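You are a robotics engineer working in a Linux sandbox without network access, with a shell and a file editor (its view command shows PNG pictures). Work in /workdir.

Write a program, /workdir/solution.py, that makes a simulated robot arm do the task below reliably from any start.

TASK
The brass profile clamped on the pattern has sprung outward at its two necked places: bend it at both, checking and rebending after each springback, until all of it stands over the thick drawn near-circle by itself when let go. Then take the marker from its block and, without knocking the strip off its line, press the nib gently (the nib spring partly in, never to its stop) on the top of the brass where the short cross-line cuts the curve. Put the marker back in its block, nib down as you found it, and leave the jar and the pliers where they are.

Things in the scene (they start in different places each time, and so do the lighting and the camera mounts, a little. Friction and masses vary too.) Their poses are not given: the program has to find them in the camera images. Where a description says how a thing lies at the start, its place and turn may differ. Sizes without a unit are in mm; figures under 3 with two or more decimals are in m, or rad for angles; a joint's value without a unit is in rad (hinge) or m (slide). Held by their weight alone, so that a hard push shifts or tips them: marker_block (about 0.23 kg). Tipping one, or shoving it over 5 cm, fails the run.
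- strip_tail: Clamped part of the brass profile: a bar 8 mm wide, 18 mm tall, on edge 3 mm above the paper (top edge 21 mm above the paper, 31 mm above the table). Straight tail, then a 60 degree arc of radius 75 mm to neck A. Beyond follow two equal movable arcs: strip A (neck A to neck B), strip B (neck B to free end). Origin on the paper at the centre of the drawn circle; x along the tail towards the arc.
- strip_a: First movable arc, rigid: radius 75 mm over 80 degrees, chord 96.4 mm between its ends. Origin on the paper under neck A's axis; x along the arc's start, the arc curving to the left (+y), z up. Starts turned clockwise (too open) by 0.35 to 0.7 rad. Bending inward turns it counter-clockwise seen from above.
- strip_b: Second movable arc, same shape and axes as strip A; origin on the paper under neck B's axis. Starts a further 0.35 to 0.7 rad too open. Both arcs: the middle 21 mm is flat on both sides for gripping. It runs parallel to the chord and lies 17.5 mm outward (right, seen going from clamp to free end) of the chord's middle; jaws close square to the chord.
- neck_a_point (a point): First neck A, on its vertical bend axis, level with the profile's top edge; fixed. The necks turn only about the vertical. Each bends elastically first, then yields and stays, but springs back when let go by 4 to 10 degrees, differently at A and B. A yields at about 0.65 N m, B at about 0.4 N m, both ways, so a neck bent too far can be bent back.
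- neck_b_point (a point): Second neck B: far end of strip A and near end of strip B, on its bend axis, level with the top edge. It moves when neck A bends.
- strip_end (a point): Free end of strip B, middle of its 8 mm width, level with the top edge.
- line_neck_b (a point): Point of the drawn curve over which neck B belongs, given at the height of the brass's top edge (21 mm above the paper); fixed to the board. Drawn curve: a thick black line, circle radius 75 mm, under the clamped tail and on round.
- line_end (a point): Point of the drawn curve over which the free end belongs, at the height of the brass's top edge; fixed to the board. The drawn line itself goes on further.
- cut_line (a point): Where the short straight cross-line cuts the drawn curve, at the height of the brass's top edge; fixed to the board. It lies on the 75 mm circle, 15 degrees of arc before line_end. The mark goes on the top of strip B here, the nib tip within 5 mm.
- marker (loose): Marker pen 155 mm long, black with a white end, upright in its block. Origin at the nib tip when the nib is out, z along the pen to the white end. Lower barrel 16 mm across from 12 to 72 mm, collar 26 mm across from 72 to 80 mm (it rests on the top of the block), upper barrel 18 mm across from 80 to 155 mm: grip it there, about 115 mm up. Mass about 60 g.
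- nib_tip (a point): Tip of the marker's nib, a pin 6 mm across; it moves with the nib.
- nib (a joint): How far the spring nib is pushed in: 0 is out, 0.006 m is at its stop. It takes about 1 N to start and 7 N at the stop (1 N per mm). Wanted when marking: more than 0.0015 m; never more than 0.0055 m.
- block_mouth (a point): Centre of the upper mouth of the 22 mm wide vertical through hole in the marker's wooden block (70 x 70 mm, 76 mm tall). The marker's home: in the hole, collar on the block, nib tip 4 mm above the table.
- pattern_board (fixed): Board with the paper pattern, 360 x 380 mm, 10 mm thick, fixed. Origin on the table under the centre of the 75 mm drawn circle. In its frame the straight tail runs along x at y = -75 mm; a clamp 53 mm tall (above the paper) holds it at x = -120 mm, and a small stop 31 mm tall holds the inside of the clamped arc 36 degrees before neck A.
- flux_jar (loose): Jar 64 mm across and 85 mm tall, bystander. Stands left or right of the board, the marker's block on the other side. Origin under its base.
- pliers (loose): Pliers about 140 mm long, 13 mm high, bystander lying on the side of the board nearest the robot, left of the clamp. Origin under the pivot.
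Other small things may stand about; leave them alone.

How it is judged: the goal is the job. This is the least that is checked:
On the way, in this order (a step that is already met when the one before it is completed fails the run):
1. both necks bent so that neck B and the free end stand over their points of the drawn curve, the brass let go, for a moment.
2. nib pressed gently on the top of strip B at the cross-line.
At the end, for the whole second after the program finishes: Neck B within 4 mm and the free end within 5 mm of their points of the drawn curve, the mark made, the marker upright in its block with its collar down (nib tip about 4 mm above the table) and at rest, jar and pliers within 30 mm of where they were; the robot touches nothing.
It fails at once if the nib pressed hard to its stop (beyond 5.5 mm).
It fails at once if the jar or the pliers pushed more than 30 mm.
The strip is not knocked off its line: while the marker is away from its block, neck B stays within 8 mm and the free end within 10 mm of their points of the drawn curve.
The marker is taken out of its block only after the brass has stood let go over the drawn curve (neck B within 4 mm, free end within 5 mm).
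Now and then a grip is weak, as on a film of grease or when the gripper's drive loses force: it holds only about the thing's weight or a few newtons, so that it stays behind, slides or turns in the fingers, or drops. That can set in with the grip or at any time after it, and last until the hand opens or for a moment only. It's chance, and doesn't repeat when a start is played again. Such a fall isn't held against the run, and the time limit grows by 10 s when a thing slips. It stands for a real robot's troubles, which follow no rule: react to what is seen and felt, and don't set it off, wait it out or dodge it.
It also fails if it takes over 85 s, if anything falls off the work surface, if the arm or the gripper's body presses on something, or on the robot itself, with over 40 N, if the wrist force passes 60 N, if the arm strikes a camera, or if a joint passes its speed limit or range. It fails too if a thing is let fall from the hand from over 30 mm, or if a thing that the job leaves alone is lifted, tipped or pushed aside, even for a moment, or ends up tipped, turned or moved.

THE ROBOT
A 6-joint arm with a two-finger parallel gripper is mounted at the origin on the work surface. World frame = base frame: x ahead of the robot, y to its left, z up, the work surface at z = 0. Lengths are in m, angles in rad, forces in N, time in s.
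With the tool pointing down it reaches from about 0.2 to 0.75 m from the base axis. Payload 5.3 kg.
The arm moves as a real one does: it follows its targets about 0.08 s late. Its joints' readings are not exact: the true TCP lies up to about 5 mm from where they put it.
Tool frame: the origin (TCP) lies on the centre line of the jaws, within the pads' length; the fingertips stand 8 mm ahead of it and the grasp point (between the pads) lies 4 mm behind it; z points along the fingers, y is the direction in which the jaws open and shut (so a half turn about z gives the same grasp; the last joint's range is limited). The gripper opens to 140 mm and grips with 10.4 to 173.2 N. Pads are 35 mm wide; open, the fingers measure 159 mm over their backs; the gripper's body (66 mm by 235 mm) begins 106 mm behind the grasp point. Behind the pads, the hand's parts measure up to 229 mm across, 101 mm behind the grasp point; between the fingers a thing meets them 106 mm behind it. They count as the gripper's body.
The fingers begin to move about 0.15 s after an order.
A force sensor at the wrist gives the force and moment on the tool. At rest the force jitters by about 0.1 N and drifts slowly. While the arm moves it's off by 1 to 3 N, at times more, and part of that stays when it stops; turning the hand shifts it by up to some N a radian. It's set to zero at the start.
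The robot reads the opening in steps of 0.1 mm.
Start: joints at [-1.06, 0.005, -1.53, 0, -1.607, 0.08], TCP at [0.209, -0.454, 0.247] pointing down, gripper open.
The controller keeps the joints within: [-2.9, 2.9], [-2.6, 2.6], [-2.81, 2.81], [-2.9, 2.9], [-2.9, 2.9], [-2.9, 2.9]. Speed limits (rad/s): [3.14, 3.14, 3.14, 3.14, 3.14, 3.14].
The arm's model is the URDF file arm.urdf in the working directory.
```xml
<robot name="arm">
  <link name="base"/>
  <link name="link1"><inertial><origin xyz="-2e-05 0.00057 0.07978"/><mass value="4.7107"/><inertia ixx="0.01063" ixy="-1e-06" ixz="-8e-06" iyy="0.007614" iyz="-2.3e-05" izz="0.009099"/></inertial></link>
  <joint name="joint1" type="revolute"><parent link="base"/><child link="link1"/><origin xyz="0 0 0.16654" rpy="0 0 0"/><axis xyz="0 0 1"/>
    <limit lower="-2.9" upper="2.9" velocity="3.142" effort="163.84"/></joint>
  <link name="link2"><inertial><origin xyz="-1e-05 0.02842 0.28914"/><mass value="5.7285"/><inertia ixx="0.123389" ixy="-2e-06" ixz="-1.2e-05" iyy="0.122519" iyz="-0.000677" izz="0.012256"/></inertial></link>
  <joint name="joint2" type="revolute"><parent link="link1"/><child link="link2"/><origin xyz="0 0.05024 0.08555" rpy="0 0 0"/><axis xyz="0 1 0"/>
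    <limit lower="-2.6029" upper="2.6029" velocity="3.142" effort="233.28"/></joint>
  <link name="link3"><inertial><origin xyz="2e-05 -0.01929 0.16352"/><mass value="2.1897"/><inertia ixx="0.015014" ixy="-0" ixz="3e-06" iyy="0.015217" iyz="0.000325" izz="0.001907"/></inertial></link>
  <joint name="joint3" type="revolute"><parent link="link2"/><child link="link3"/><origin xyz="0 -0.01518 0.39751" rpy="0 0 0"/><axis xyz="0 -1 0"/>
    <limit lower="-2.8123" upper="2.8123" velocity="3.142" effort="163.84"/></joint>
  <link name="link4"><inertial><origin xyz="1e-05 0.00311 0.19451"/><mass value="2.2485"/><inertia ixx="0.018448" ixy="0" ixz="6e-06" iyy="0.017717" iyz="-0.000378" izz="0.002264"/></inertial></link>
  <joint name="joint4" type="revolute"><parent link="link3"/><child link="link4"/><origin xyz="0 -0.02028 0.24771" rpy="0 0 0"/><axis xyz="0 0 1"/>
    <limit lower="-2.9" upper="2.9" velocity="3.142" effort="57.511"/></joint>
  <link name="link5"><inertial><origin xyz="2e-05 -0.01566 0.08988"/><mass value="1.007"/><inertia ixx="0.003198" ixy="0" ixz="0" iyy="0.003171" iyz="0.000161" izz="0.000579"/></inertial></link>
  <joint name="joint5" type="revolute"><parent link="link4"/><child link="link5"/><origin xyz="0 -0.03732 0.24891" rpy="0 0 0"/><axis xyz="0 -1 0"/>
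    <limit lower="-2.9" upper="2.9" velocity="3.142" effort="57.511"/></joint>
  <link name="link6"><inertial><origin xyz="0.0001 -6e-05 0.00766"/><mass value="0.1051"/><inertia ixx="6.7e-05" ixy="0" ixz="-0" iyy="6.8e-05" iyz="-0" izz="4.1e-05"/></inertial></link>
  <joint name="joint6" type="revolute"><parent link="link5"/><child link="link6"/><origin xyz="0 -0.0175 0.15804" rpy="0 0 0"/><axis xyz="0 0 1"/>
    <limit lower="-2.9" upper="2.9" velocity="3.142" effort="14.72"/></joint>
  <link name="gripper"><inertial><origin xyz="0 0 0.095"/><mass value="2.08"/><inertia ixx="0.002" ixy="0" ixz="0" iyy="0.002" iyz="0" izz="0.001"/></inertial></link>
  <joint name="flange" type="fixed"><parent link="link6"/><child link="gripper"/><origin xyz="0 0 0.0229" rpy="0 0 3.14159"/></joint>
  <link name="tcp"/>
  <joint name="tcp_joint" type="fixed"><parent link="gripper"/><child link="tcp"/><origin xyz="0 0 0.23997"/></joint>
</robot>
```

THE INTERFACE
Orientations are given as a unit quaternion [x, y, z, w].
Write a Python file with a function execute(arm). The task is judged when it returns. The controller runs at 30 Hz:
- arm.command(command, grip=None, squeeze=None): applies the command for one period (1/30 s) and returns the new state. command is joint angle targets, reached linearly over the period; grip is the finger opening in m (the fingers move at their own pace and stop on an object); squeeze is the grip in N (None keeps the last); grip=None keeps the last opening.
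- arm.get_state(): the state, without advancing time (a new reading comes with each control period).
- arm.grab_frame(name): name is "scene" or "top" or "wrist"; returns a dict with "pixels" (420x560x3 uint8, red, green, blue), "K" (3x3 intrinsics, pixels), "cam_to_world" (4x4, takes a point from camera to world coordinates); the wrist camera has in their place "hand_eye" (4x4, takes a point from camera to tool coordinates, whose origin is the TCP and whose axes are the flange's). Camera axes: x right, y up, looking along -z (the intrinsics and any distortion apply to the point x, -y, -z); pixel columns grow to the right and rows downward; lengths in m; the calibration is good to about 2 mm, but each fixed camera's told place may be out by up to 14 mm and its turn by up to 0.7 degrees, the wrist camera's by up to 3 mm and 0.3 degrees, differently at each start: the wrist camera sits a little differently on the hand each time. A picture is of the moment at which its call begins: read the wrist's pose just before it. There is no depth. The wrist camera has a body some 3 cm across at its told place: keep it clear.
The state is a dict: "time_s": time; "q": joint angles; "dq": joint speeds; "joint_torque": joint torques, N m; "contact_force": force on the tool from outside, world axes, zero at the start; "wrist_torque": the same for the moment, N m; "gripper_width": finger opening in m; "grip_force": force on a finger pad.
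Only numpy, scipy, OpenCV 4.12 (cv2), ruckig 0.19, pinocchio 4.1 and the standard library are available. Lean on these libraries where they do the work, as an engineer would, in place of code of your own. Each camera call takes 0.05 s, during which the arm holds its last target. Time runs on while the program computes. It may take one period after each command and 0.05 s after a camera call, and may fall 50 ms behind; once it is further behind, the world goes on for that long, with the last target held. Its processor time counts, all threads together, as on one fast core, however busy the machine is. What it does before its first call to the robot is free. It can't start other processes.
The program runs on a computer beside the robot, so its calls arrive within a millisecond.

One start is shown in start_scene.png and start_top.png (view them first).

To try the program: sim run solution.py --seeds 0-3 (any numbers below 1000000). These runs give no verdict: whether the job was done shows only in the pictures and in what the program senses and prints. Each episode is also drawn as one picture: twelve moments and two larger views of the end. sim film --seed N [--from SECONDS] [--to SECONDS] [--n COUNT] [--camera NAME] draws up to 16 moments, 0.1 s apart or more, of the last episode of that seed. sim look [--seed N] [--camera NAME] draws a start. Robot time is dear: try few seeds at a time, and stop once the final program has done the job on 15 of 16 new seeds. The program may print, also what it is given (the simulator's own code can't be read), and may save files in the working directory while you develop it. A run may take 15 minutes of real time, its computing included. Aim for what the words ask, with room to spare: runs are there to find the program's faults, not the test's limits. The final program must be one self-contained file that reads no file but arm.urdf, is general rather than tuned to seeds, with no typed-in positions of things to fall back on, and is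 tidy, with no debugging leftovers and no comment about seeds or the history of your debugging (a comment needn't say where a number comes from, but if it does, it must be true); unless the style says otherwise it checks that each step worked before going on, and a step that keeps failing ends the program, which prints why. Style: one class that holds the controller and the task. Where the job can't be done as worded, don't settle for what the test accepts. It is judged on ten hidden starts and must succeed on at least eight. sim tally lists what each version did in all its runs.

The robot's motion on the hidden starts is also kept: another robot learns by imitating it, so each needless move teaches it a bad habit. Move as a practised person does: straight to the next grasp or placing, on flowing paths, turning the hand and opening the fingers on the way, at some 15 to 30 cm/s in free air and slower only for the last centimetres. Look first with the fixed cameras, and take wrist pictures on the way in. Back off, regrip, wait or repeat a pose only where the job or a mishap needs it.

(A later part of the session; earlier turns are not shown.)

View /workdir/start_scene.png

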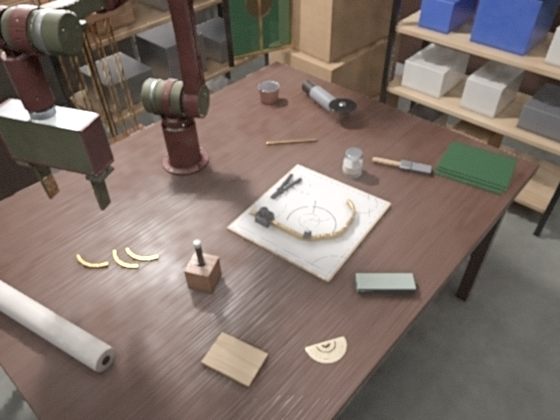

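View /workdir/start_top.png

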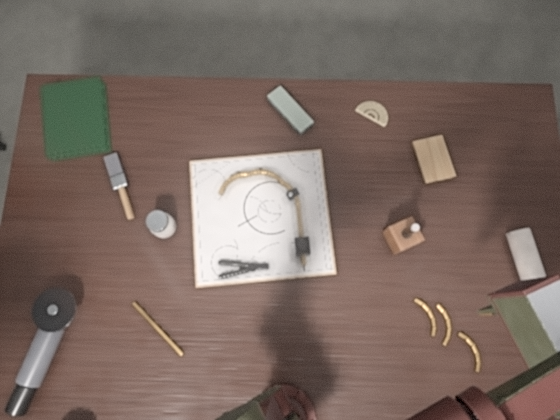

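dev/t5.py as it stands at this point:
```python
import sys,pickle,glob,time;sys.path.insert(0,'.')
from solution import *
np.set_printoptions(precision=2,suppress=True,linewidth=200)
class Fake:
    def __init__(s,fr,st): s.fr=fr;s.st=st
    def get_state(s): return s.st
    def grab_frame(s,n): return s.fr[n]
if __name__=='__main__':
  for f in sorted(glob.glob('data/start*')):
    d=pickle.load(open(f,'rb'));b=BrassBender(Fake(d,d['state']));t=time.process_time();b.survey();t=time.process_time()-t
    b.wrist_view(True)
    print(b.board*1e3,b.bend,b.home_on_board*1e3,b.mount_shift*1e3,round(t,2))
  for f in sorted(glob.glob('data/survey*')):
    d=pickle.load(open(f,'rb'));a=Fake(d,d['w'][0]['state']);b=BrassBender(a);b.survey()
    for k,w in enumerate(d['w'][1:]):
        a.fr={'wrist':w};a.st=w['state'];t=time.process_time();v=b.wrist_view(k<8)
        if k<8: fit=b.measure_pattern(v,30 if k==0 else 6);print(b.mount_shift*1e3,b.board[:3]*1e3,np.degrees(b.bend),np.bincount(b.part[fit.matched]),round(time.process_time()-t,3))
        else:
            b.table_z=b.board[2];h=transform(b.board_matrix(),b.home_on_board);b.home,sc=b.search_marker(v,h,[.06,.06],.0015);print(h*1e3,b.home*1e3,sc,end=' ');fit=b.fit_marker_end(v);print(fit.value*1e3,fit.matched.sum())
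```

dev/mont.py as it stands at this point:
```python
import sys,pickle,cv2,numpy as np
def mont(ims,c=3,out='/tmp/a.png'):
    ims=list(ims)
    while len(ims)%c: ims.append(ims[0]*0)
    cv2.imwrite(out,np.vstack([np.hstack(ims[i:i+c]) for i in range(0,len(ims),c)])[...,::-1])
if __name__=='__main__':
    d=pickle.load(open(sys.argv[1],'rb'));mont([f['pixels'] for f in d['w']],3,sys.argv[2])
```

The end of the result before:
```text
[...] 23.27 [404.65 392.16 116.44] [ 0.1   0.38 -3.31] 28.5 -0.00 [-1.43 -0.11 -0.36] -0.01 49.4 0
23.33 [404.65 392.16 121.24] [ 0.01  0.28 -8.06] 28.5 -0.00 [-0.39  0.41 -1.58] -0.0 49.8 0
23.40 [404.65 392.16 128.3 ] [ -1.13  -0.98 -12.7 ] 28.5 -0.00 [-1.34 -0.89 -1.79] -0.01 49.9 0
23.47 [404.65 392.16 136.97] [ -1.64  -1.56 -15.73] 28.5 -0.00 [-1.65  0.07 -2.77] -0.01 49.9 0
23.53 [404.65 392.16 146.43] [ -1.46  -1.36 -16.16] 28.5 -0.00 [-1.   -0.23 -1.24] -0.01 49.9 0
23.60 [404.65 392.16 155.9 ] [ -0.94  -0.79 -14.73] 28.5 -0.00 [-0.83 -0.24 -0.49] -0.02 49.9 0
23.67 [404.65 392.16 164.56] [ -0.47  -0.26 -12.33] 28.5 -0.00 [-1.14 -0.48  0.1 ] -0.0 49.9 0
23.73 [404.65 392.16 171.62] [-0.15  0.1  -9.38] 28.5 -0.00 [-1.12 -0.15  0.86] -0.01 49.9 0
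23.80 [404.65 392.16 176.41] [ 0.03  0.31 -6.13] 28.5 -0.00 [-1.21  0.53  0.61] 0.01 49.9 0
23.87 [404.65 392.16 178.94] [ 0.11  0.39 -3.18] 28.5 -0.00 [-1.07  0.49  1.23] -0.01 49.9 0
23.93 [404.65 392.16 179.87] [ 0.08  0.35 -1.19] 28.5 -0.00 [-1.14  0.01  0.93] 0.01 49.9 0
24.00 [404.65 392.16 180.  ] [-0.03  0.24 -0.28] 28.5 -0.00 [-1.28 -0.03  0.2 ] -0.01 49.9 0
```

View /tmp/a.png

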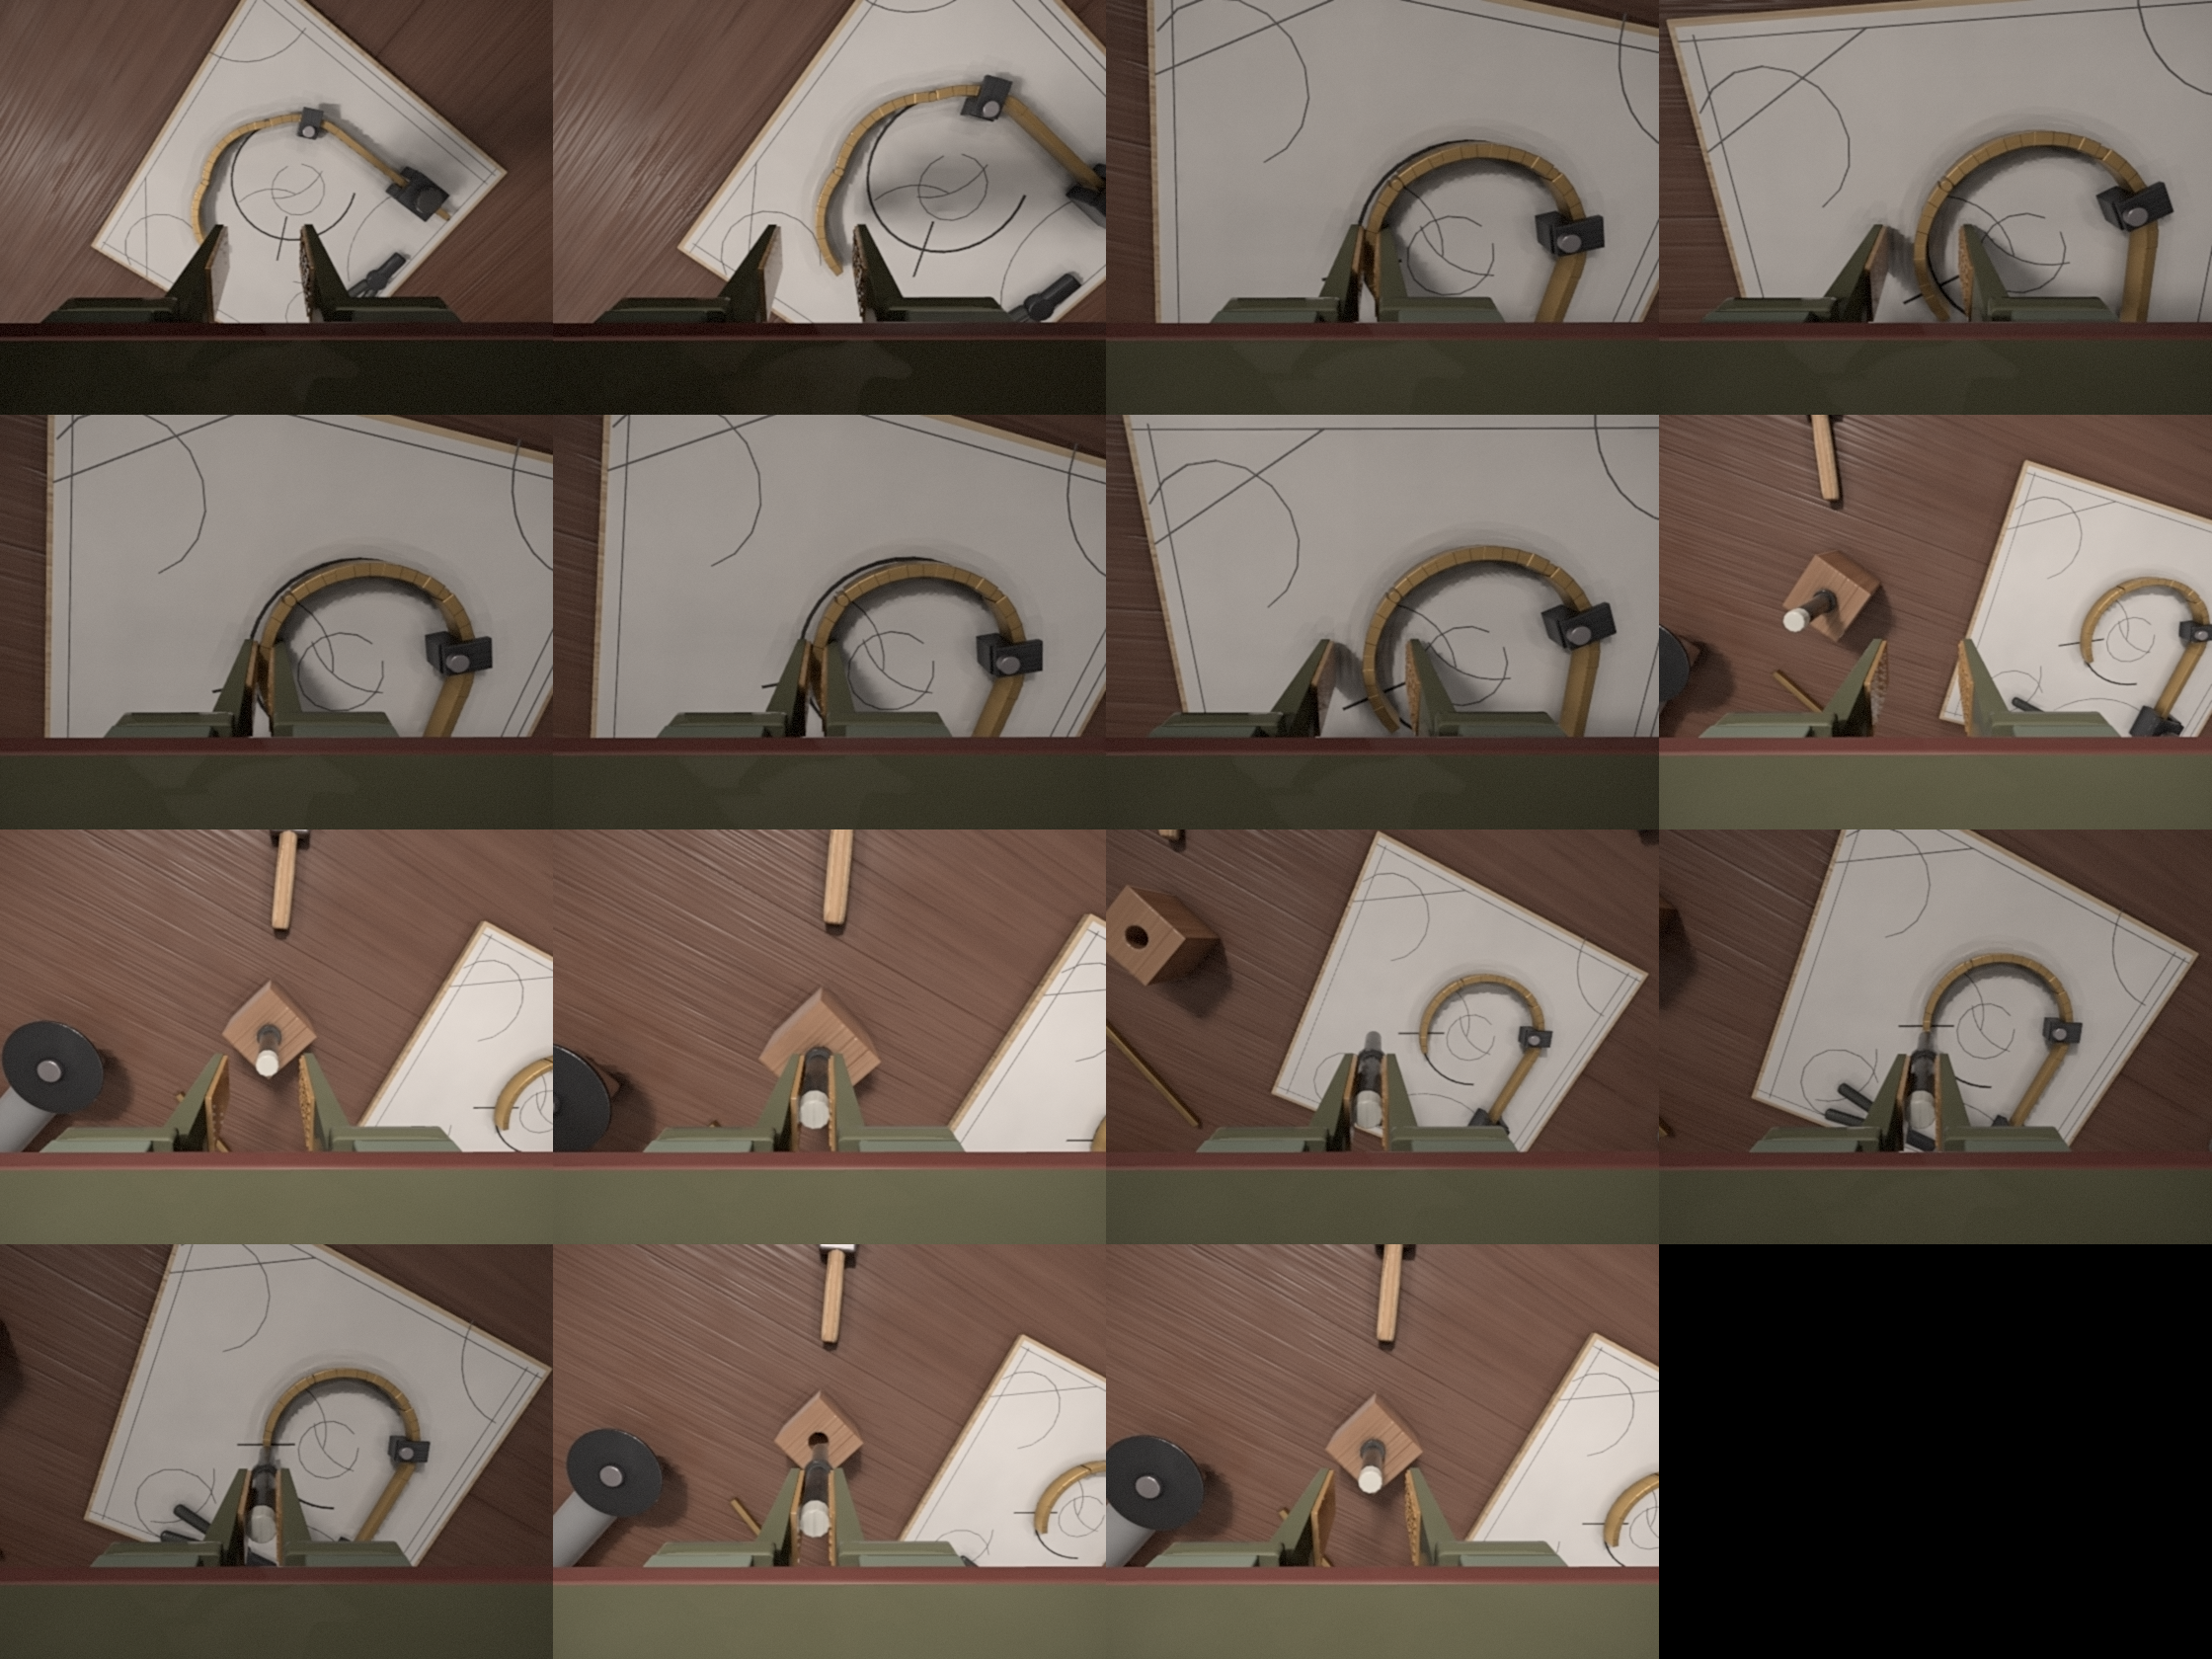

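```bash
cd /workdir; cat > dev/t8.py <<'E'
import sys;sys.path+=['.','dev']
from t5 import *
from mont import mont
ang=np.linspace(-1.1,1.1,9)
top=grid([0,0],[.007,.007],.001).reshape(-1,3);top=top[np.linalg.norm(top,axis=1)<.0075]+.155*UP
wall=np.concatenate([.0087*heading(ang)+h*UP for h in np.arange(.134,.155,.001)])
skin=np.r_[top,wall]
def look(f,mount,slides):
    L=colour_layers(f['pixels']);P=skin[None]*[1,-1,-1]+(.111+slides[:,None,None])*UP
    px=project(f['K'],mount,P);v=np.log(sample(L[BLUE],px)+10);v-=v.mean(1,keepdims=True);return v/np.linalg.norm(v,axis=1,keepdims=True)
S=np.arange(-.025,.045,.0005);ims=[]
for fn in sorted(glob.glob('data/run_*')):
    d=pickle.load(open(fn,'rb'));held=[f for f in d['frames'] if .015<f['state']['gripper_width']<.02]
    mount=placement(d['notes'][-1][2]['mount_shift'])@held[0]['hand_eye'];ref=look(held[0],mount,np.zeros(1))[0]
    for f in held[1:]:
        c=np.nan_to_num(look(f,mount,S)@ref);i=c.argmax();print(fn,round(S[i]*1e3,1),c[i].round(2),c[abs(S-S[i])>.006].max().round(2))
    ims+=[cv2.resize((255*(f['pixels'][180:325,230:305]/255)**.6).astype('u1'),None,fx=3,fy=3,interpolation=cv2.INTER_CUBIC) for f in held[:5]]
    print([(round(l[0]['time_s'],2),round(l[0]['grip_force'],1),l[0]['gripper_width']) for l in d['log'] if .015<l[0]['gripper_width']<.02 and l[0]['grip_force']<38])
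mont(ims,10)
E
python3 dev/t8.py
```

View /tmp/a.png

```text
data/run_218811286.pkl 0.5 0.99 0.78
data/run_218811286.pkl 0.5 0.7 0.52
data/run_218811286.pkl 0.0 0.71 0.54
data/run_218811286.pkl 0.0 0.99 0.78
[(4.32, 0.0, 0.017515), (7.68, 1.6, 0.015594), (9.37, 0.0, 0.017515), (10.9, 1.5, 0.015594), (12.55, 0.0, 0.017515), (13.92, 1.3, 0.015707), (18.43, 13.0, 0.017515), (28.48, 0.0, 0.018418999999999998)]
data/run_219220220.pkl 0.0 0.75 0.51
data/run_219220220.pkl -23.0 0.6 0.52
data/run_219220220.pkl -23.0 0.58 0.52
data/run_219220220.pkl 0.0 0.99 0.79
[(4.53, 0.0, 0.017515), (7.54, 1.7, 0.015368), (8.79, 0.0, 0.017515), (11.12, 1.4, 0.015481), (15.28, 13.5, 0.017515), (24.36, 0.0, 0.018418999999999998)]
data/run_219221506.pkl -1.0 0.91 0.85
data/run_219221506.pkl -13.0 0.91 0.91
data/run_219221506.pkl -1.0 0.91 0.88
data/run_219221506.pkl 0.0 1.0 0.93
[(4.68, 0.0, 0.017515), (7.87, 1.6, 0.015368), (9.15, 0.0, 0.017515), (11.52, 1.5, 0.015368), (16.13, 12.7, 0.017515), (26.08, 0.0, 0.018418999999999998)]
data/run_219225759.pkl 0.5 0.9 0.76
data/run_219225759.pkl 0.5 0.88 0.74
data/run_219225759.pkl 0.5 0.88 0.74
data/run_219225759.pkl 6.5 1.0 0.81
[(4.1, 0.0, 0.017515), (6.98, 1.5, 0.015255), (8.2, 0.0, 0.017515), (10.5, 1.4, 0.015368), (14.38, 13.7, 0.017627999999999998), (20.02, 29.9, 0.017402), (20.05, 10.1, 0.017627999999999998), (20.08, 6.9, 0.017741), (20.12, 6.3, 0.017741), (20.15, 6.2, 0.017741), (20.18, 6.1, 0.017741), (20.22, 6.1, 0.017741), (20.25, 6.1, 0.017741), (23.03, 0.0, 0.018418999999999998)]
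data/run_219232139.pkl -0.5 0.91 0.77
data/run_219232139.pkl -0.5 0.89 0.74
data/run_219232139.pkl -0.5 0.89 0.75
data/run_219232139.pkl 0.0 0.99 0.82
[(4.47, 0.0, 0.017515), (7.86, 1.6, 0.015368), (9.11, 0.0, 0.017515), (11.51, 1.5, 0.015481), (12.82, 0.0, 0.017515), (14.96, 0.8, 0.015368), (19.41, 13.5, 0.017627999999999998), (29.32, 0.0, 0.018418999999999998)]
```

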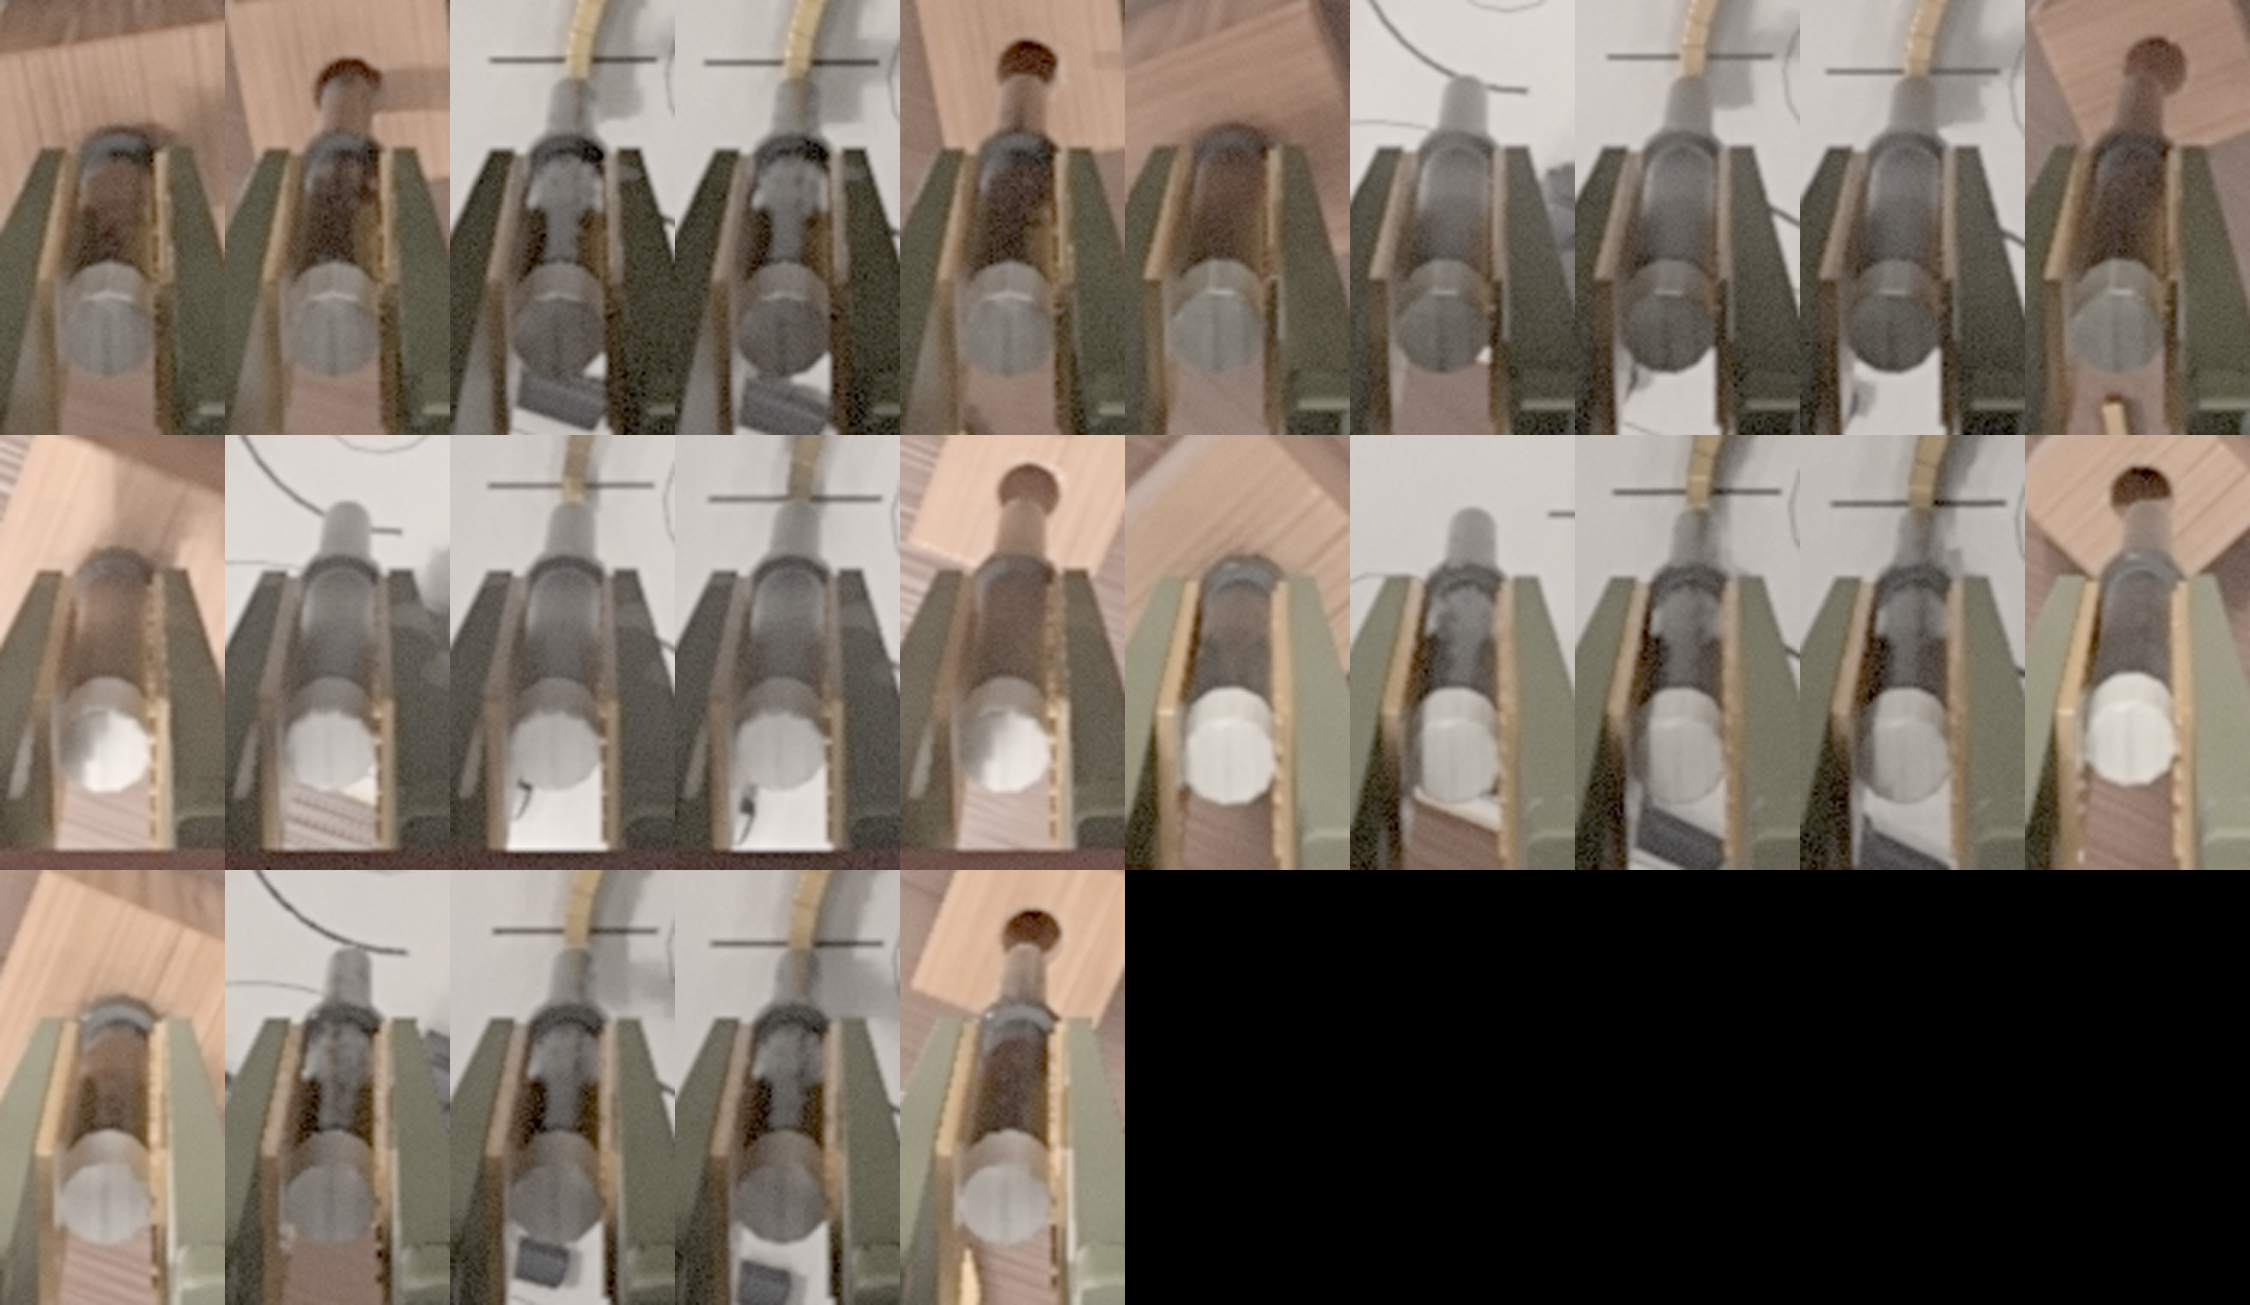

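```bash
cd /workdir; cat > dev/t8.py <<'E'
import sys;sys.path+=['.','dev']
from t5 import *
from mont import mont
import itertools
def skin(span,n):
    fan=heading(np.linspace(-span,span,n))
    cap=[.0087*fan+h*UP for h in np.arange(.136,.155,.002)]+[r*fan+.155*UP for r in(.0087,.0075,.006,.0045)]
    col=[r*fan+.080*UP for r in np.arange(.005,.0161,.001)]
    return np.concatenate(cap),np.concatenate(col)
def detail(f,s1,s2,c):
    L=np.log(f['pixels'].astype('f4').mean(2)+10)
    return np.tanh((cv2.GaussianBlur(L,(0,0),s1)-cv2.GaussianBlur(L,(0,0),s2))/c)
def look(D,f,mount,pts,s,a):
    x,y,z=pts[:,0],pts[:,1],.123-pts[:,2]+s[:,None];c,sn=np.cos(a)[:,None],np.sin(a)[:,None]
    P=np.stack([x*c+z*sn,y+0*z,z*c-x*sn-.012],-1)
    v=sample(D,project(f['K'],mount,P));v-=v.mean(1,keepdims=True);return v/np.linalg.norm(v,axis=1,keepdims=True)
S,A=[g.ravel() for g in np.meshgrid(np.arange(-.02,.0451,.001),np.radians(np.arange(-8,8.1,.5)))]
ds=[pickle.load(open(fn,'rb')) for fn in sorted(glob.glob('data/run_*'))]
for span,s2,cc in itertools.product((.7,1.),(2.,3.),(.05,.2)):
  sk=skin(span,7);out=[]
  for d in ds:
    held=[f for f in d['frames'] if .015<f['state']['gripper_width']<.02]
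    mount=placement(d['notes'][-1][2]['mount_shift'])@held[0]['hand_eye'];ref=[look(detail(held[0],1,s2,cc),held[0],mount,p,np.zeros(1),np.zeros(1))[0] for p in sk]
    for f in held[1:]:
        D=detail(f,1,s2,cc);c=sum(np.nan_to_num(look(D,f,mount,p,S,A)@r) for p,r in zip(sk,ref))/2;i=c.argmax();far=(abs(S-S[i])>.005)|(abs(A-A[i])>.05)
        out.append([S[i]*1e3,np.degrees(A[i]),c[i],c[i]-c[far].max()])
  print(span,s2,cc);print(np.array(out).T)
E
OPENBLAS_NUM_THREADS=1 python3 dev/t8.py
```

```text
0.7 2.0 0.05
[[ 0.   -7.   -7.    0.   -2.   -2.   -2.   -1.   -2.   -2.   -2.   -1.    3.    3.    3.    6.    3.    3.    3.    0.  ]
 [ 0.   -6.   -6.    0.   -1.5  -1.5  -1.5  -1.   -1.5  -2.   -2.   -1.    4.5   4.5   4.5  -0.5   4.5   4.5   4.    0.  ]
 [ 0.84  0.55  0.56  0.81  0.76  0.75  0.77  0.75  0.77  0.76  0.78  0.78  0.62  0.62  0.62  0.83  0.56  0.55  0.54  0.88]
 [ 0.27  0.08  0.06  0.31  0.29  0.28  0.27  0.26  0.    0.03  0.02  0.31  0.08  0.11  0.1   0.27  0.04  0.01  0.02  0.18]]
0.7 2.0 0.2
[[ 0.   -7.   -7.    0.   -2.   -2.   -2.   -1.   -2.   -2.   -2.   -1.    3.    3.    3.    6.    3.   -7.    3.    0.  ]
 [ 0.   -6.   -6.    0.   -1.5  -1.5  -1.5  -1.   -1.5  -2.   -2.   -1.    4.5   4.5   4.5  -0.5   4.5  -6.    4.    0.  ]
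 [ 0.84  0.56  0.56  0.84  0.74  0.73  0.74  0.75  0.78  0.79  0.81  0.8   0.62  0.63  0.63  0.81  0.57  0.58  0.57  0.9 ]
 [ 0.24  0.05  0.03  0.27  0.28  0.27  0.28  0.26  0.01  0.05  0.05  0.32  0.06  0.13  0.11  0.24  0.    0.    0.    0.22]]
0.7 3.0 0.05
[[ 0.   -7.    3.    0.   -2.   -2.   -2.   -1.   -2.   -2.   -2.   -1.    3.    3.    3.    6.    3.    3.    3.    0.  ]
 [ 0.   -6.    4.    0.   -1.5  -1.5  -1.5  -1.5  -1.5  -1.5  -1.5  -1.    4.5   4.5   4.5   0.    4.5   4.5   4.5   0.  ]
 [ 0.8   0.45  0.48  0.82  0.75  0.72  0.74  0.75  0.74  0.74  0.75  0.78  0.66  0.64  0.63  0.84  0.56  0.54  0.53  0.84]
 [ 0.23  0.02  0.01  0.34  0.26  0.24  0.22  0.24  0.03  0.08  0.08  0.28  0.13  0.12  0.1   0.28  0.07  0.05  0.07  0.13]]
0.7 3.0 0.2
[[ 0.   -7.   -7.    0.   -2.   -2.   -2.   -1.   -2.   -2.   -2.   -1.    3.    3.    3.    6.    3.   -7.    3.    0.  ]
 [ 0.   -6.   -6.    0.   -1.5  -1.5  -1.5  -1.5  -1.5  -1.5  -2.   -1.    4.5   4.5   4.5  -0.5   4.5  -6.    4.5   0.  ]
 [ 0.83  0.53  0.54  0.84  0.76  0.74  0.75  0.78  0.79  0.8   0.81  0.83  0.64  0.63  0.63  0.82  0.58  0.56  0.55  0.89]
 [ 0.2   0.07  0.06  0.3   0.31  0.29  0.29  0.29  0.04  0.07  0.08  0.31  0.08  0.11  0.09  0.24  0.02  0.    0.    0.22]]
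1.0 2.0 0.05
[[ 0.   -7.   -7.    0.   -2.   -2.   -2.   -1.   -2.   -2.   -2.    0.    3.    3.    3.    6.   -8.    3.    3.    0.  ]
 [ 0.   -6.   -6.   -0.5  -1.5  -1.5  -1.5  -1.   -1.5  -1.5  -1.5  -0.5   4.5   4.5   4.5  -0.5  -6.5   4.5   4.    0.  ]
 [ 0.82  0.52  0.54  0.85  0.79  0.76  0.77  0.81  0.72  0.73  0.73  0.83  0.59  0.58  0.56  0.78  0.56  0.57  0.56  0.83]
 [ 0.32  0.    0.01  0.35  0.29  0.27  0.28  0.27  0.19  0.21  0.19  0.21  0.01  0.04  0.05  0.29  0.04  0.01  0.02  0.15]]
1.0 2.0 0.2
[[ 0.    0.    1.    0.   -2.   -2.   -2.   -1.   -1.   -2.   -2.    0.    0.    0.    0.    6.   -7.    3.    3.    0.  ]
 [ 0.    0.5   1.    0.   -1.5  -1.5  -1.5  -1.   -1.   -1.5  -1.5  -0.5  -0.5   0.    0.   -0.5  -6.5   4.5   4.    0.  ]
 [ 0.84  0.61  0.6   0.86  0.76  0.73  0.73  0.83  0.71  0.71  0.7   0.84  0.64  0.61  0.59  0.74  0.58  0.59  0.59  0.88]
 [ 0.28  0.08  0.07  0.33  0.16  0.17  0.19  0.19  0.16  0.2   0.19  0.19  0.05  0.05  0.04  0.22  0.02  0.03  0.04  0.2 ]]
1.0 3.0 0.05
[[ 0.    3.   -7.    0.   -2.   -2.   -2.   -1.   -1.   -2.   -2.    0.    3.    3.    3.    6.   -8.    3.    3.    0.  ]
 [ 0.    3.5  -6.   -0.5  -1.5  -1.5  -1.5  -1.   -1.5  -1.5  -1.5  -0.5   4.    4.5   4.    0.   -6.    4.    4.    0.  ]
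 [ 0.83  0.5   0.52  0.87  0.79  0.75  0.76  0.81  0.66  0.69  0.68  0.83  0.66  0.64  0.62  0.81  0.55  0.55  0.54  0.78]
 [ 0.28  0.    0.02  0.37  0.27  0.23  0.23  0.24  0.16  0.18  0.17  0.18  0.11  0.12  0.11  0.28  0.02  0.02  0.05  0.1 ]]
1.0 3.0 0.2
[[ 0.    0.    1.    0.   -2.   -2.   -2.   -1.   -1.   -2.   -1.    0.    3.    3.    3.    6.   -8.    3.    3.    0.  ]
 [ 0.    0.5   1.   -0.5  -1.5  -1.5  -1.5  -1.   -1.   -1.5  -1.5  -0.5   4.5   4.5   4.   -0.5  -6.5   4.5   4.    0.  ]
 [ 0.86  0.57  0.57  0.88  0.79  0.75  0.75  0.85  0.72  0.72  0.71  0.85  0.63  0.6   0.58  0.78  0.59  0.59  0.58  0.85]
 [ 0.24  0.02  0.01  0.32  0.19  0.2   0.21  0.17  0.16  0.17  0.17  0.18  0.01  0.01  0.02  0.23  0.02  0.02  0.03  0.16]]
```

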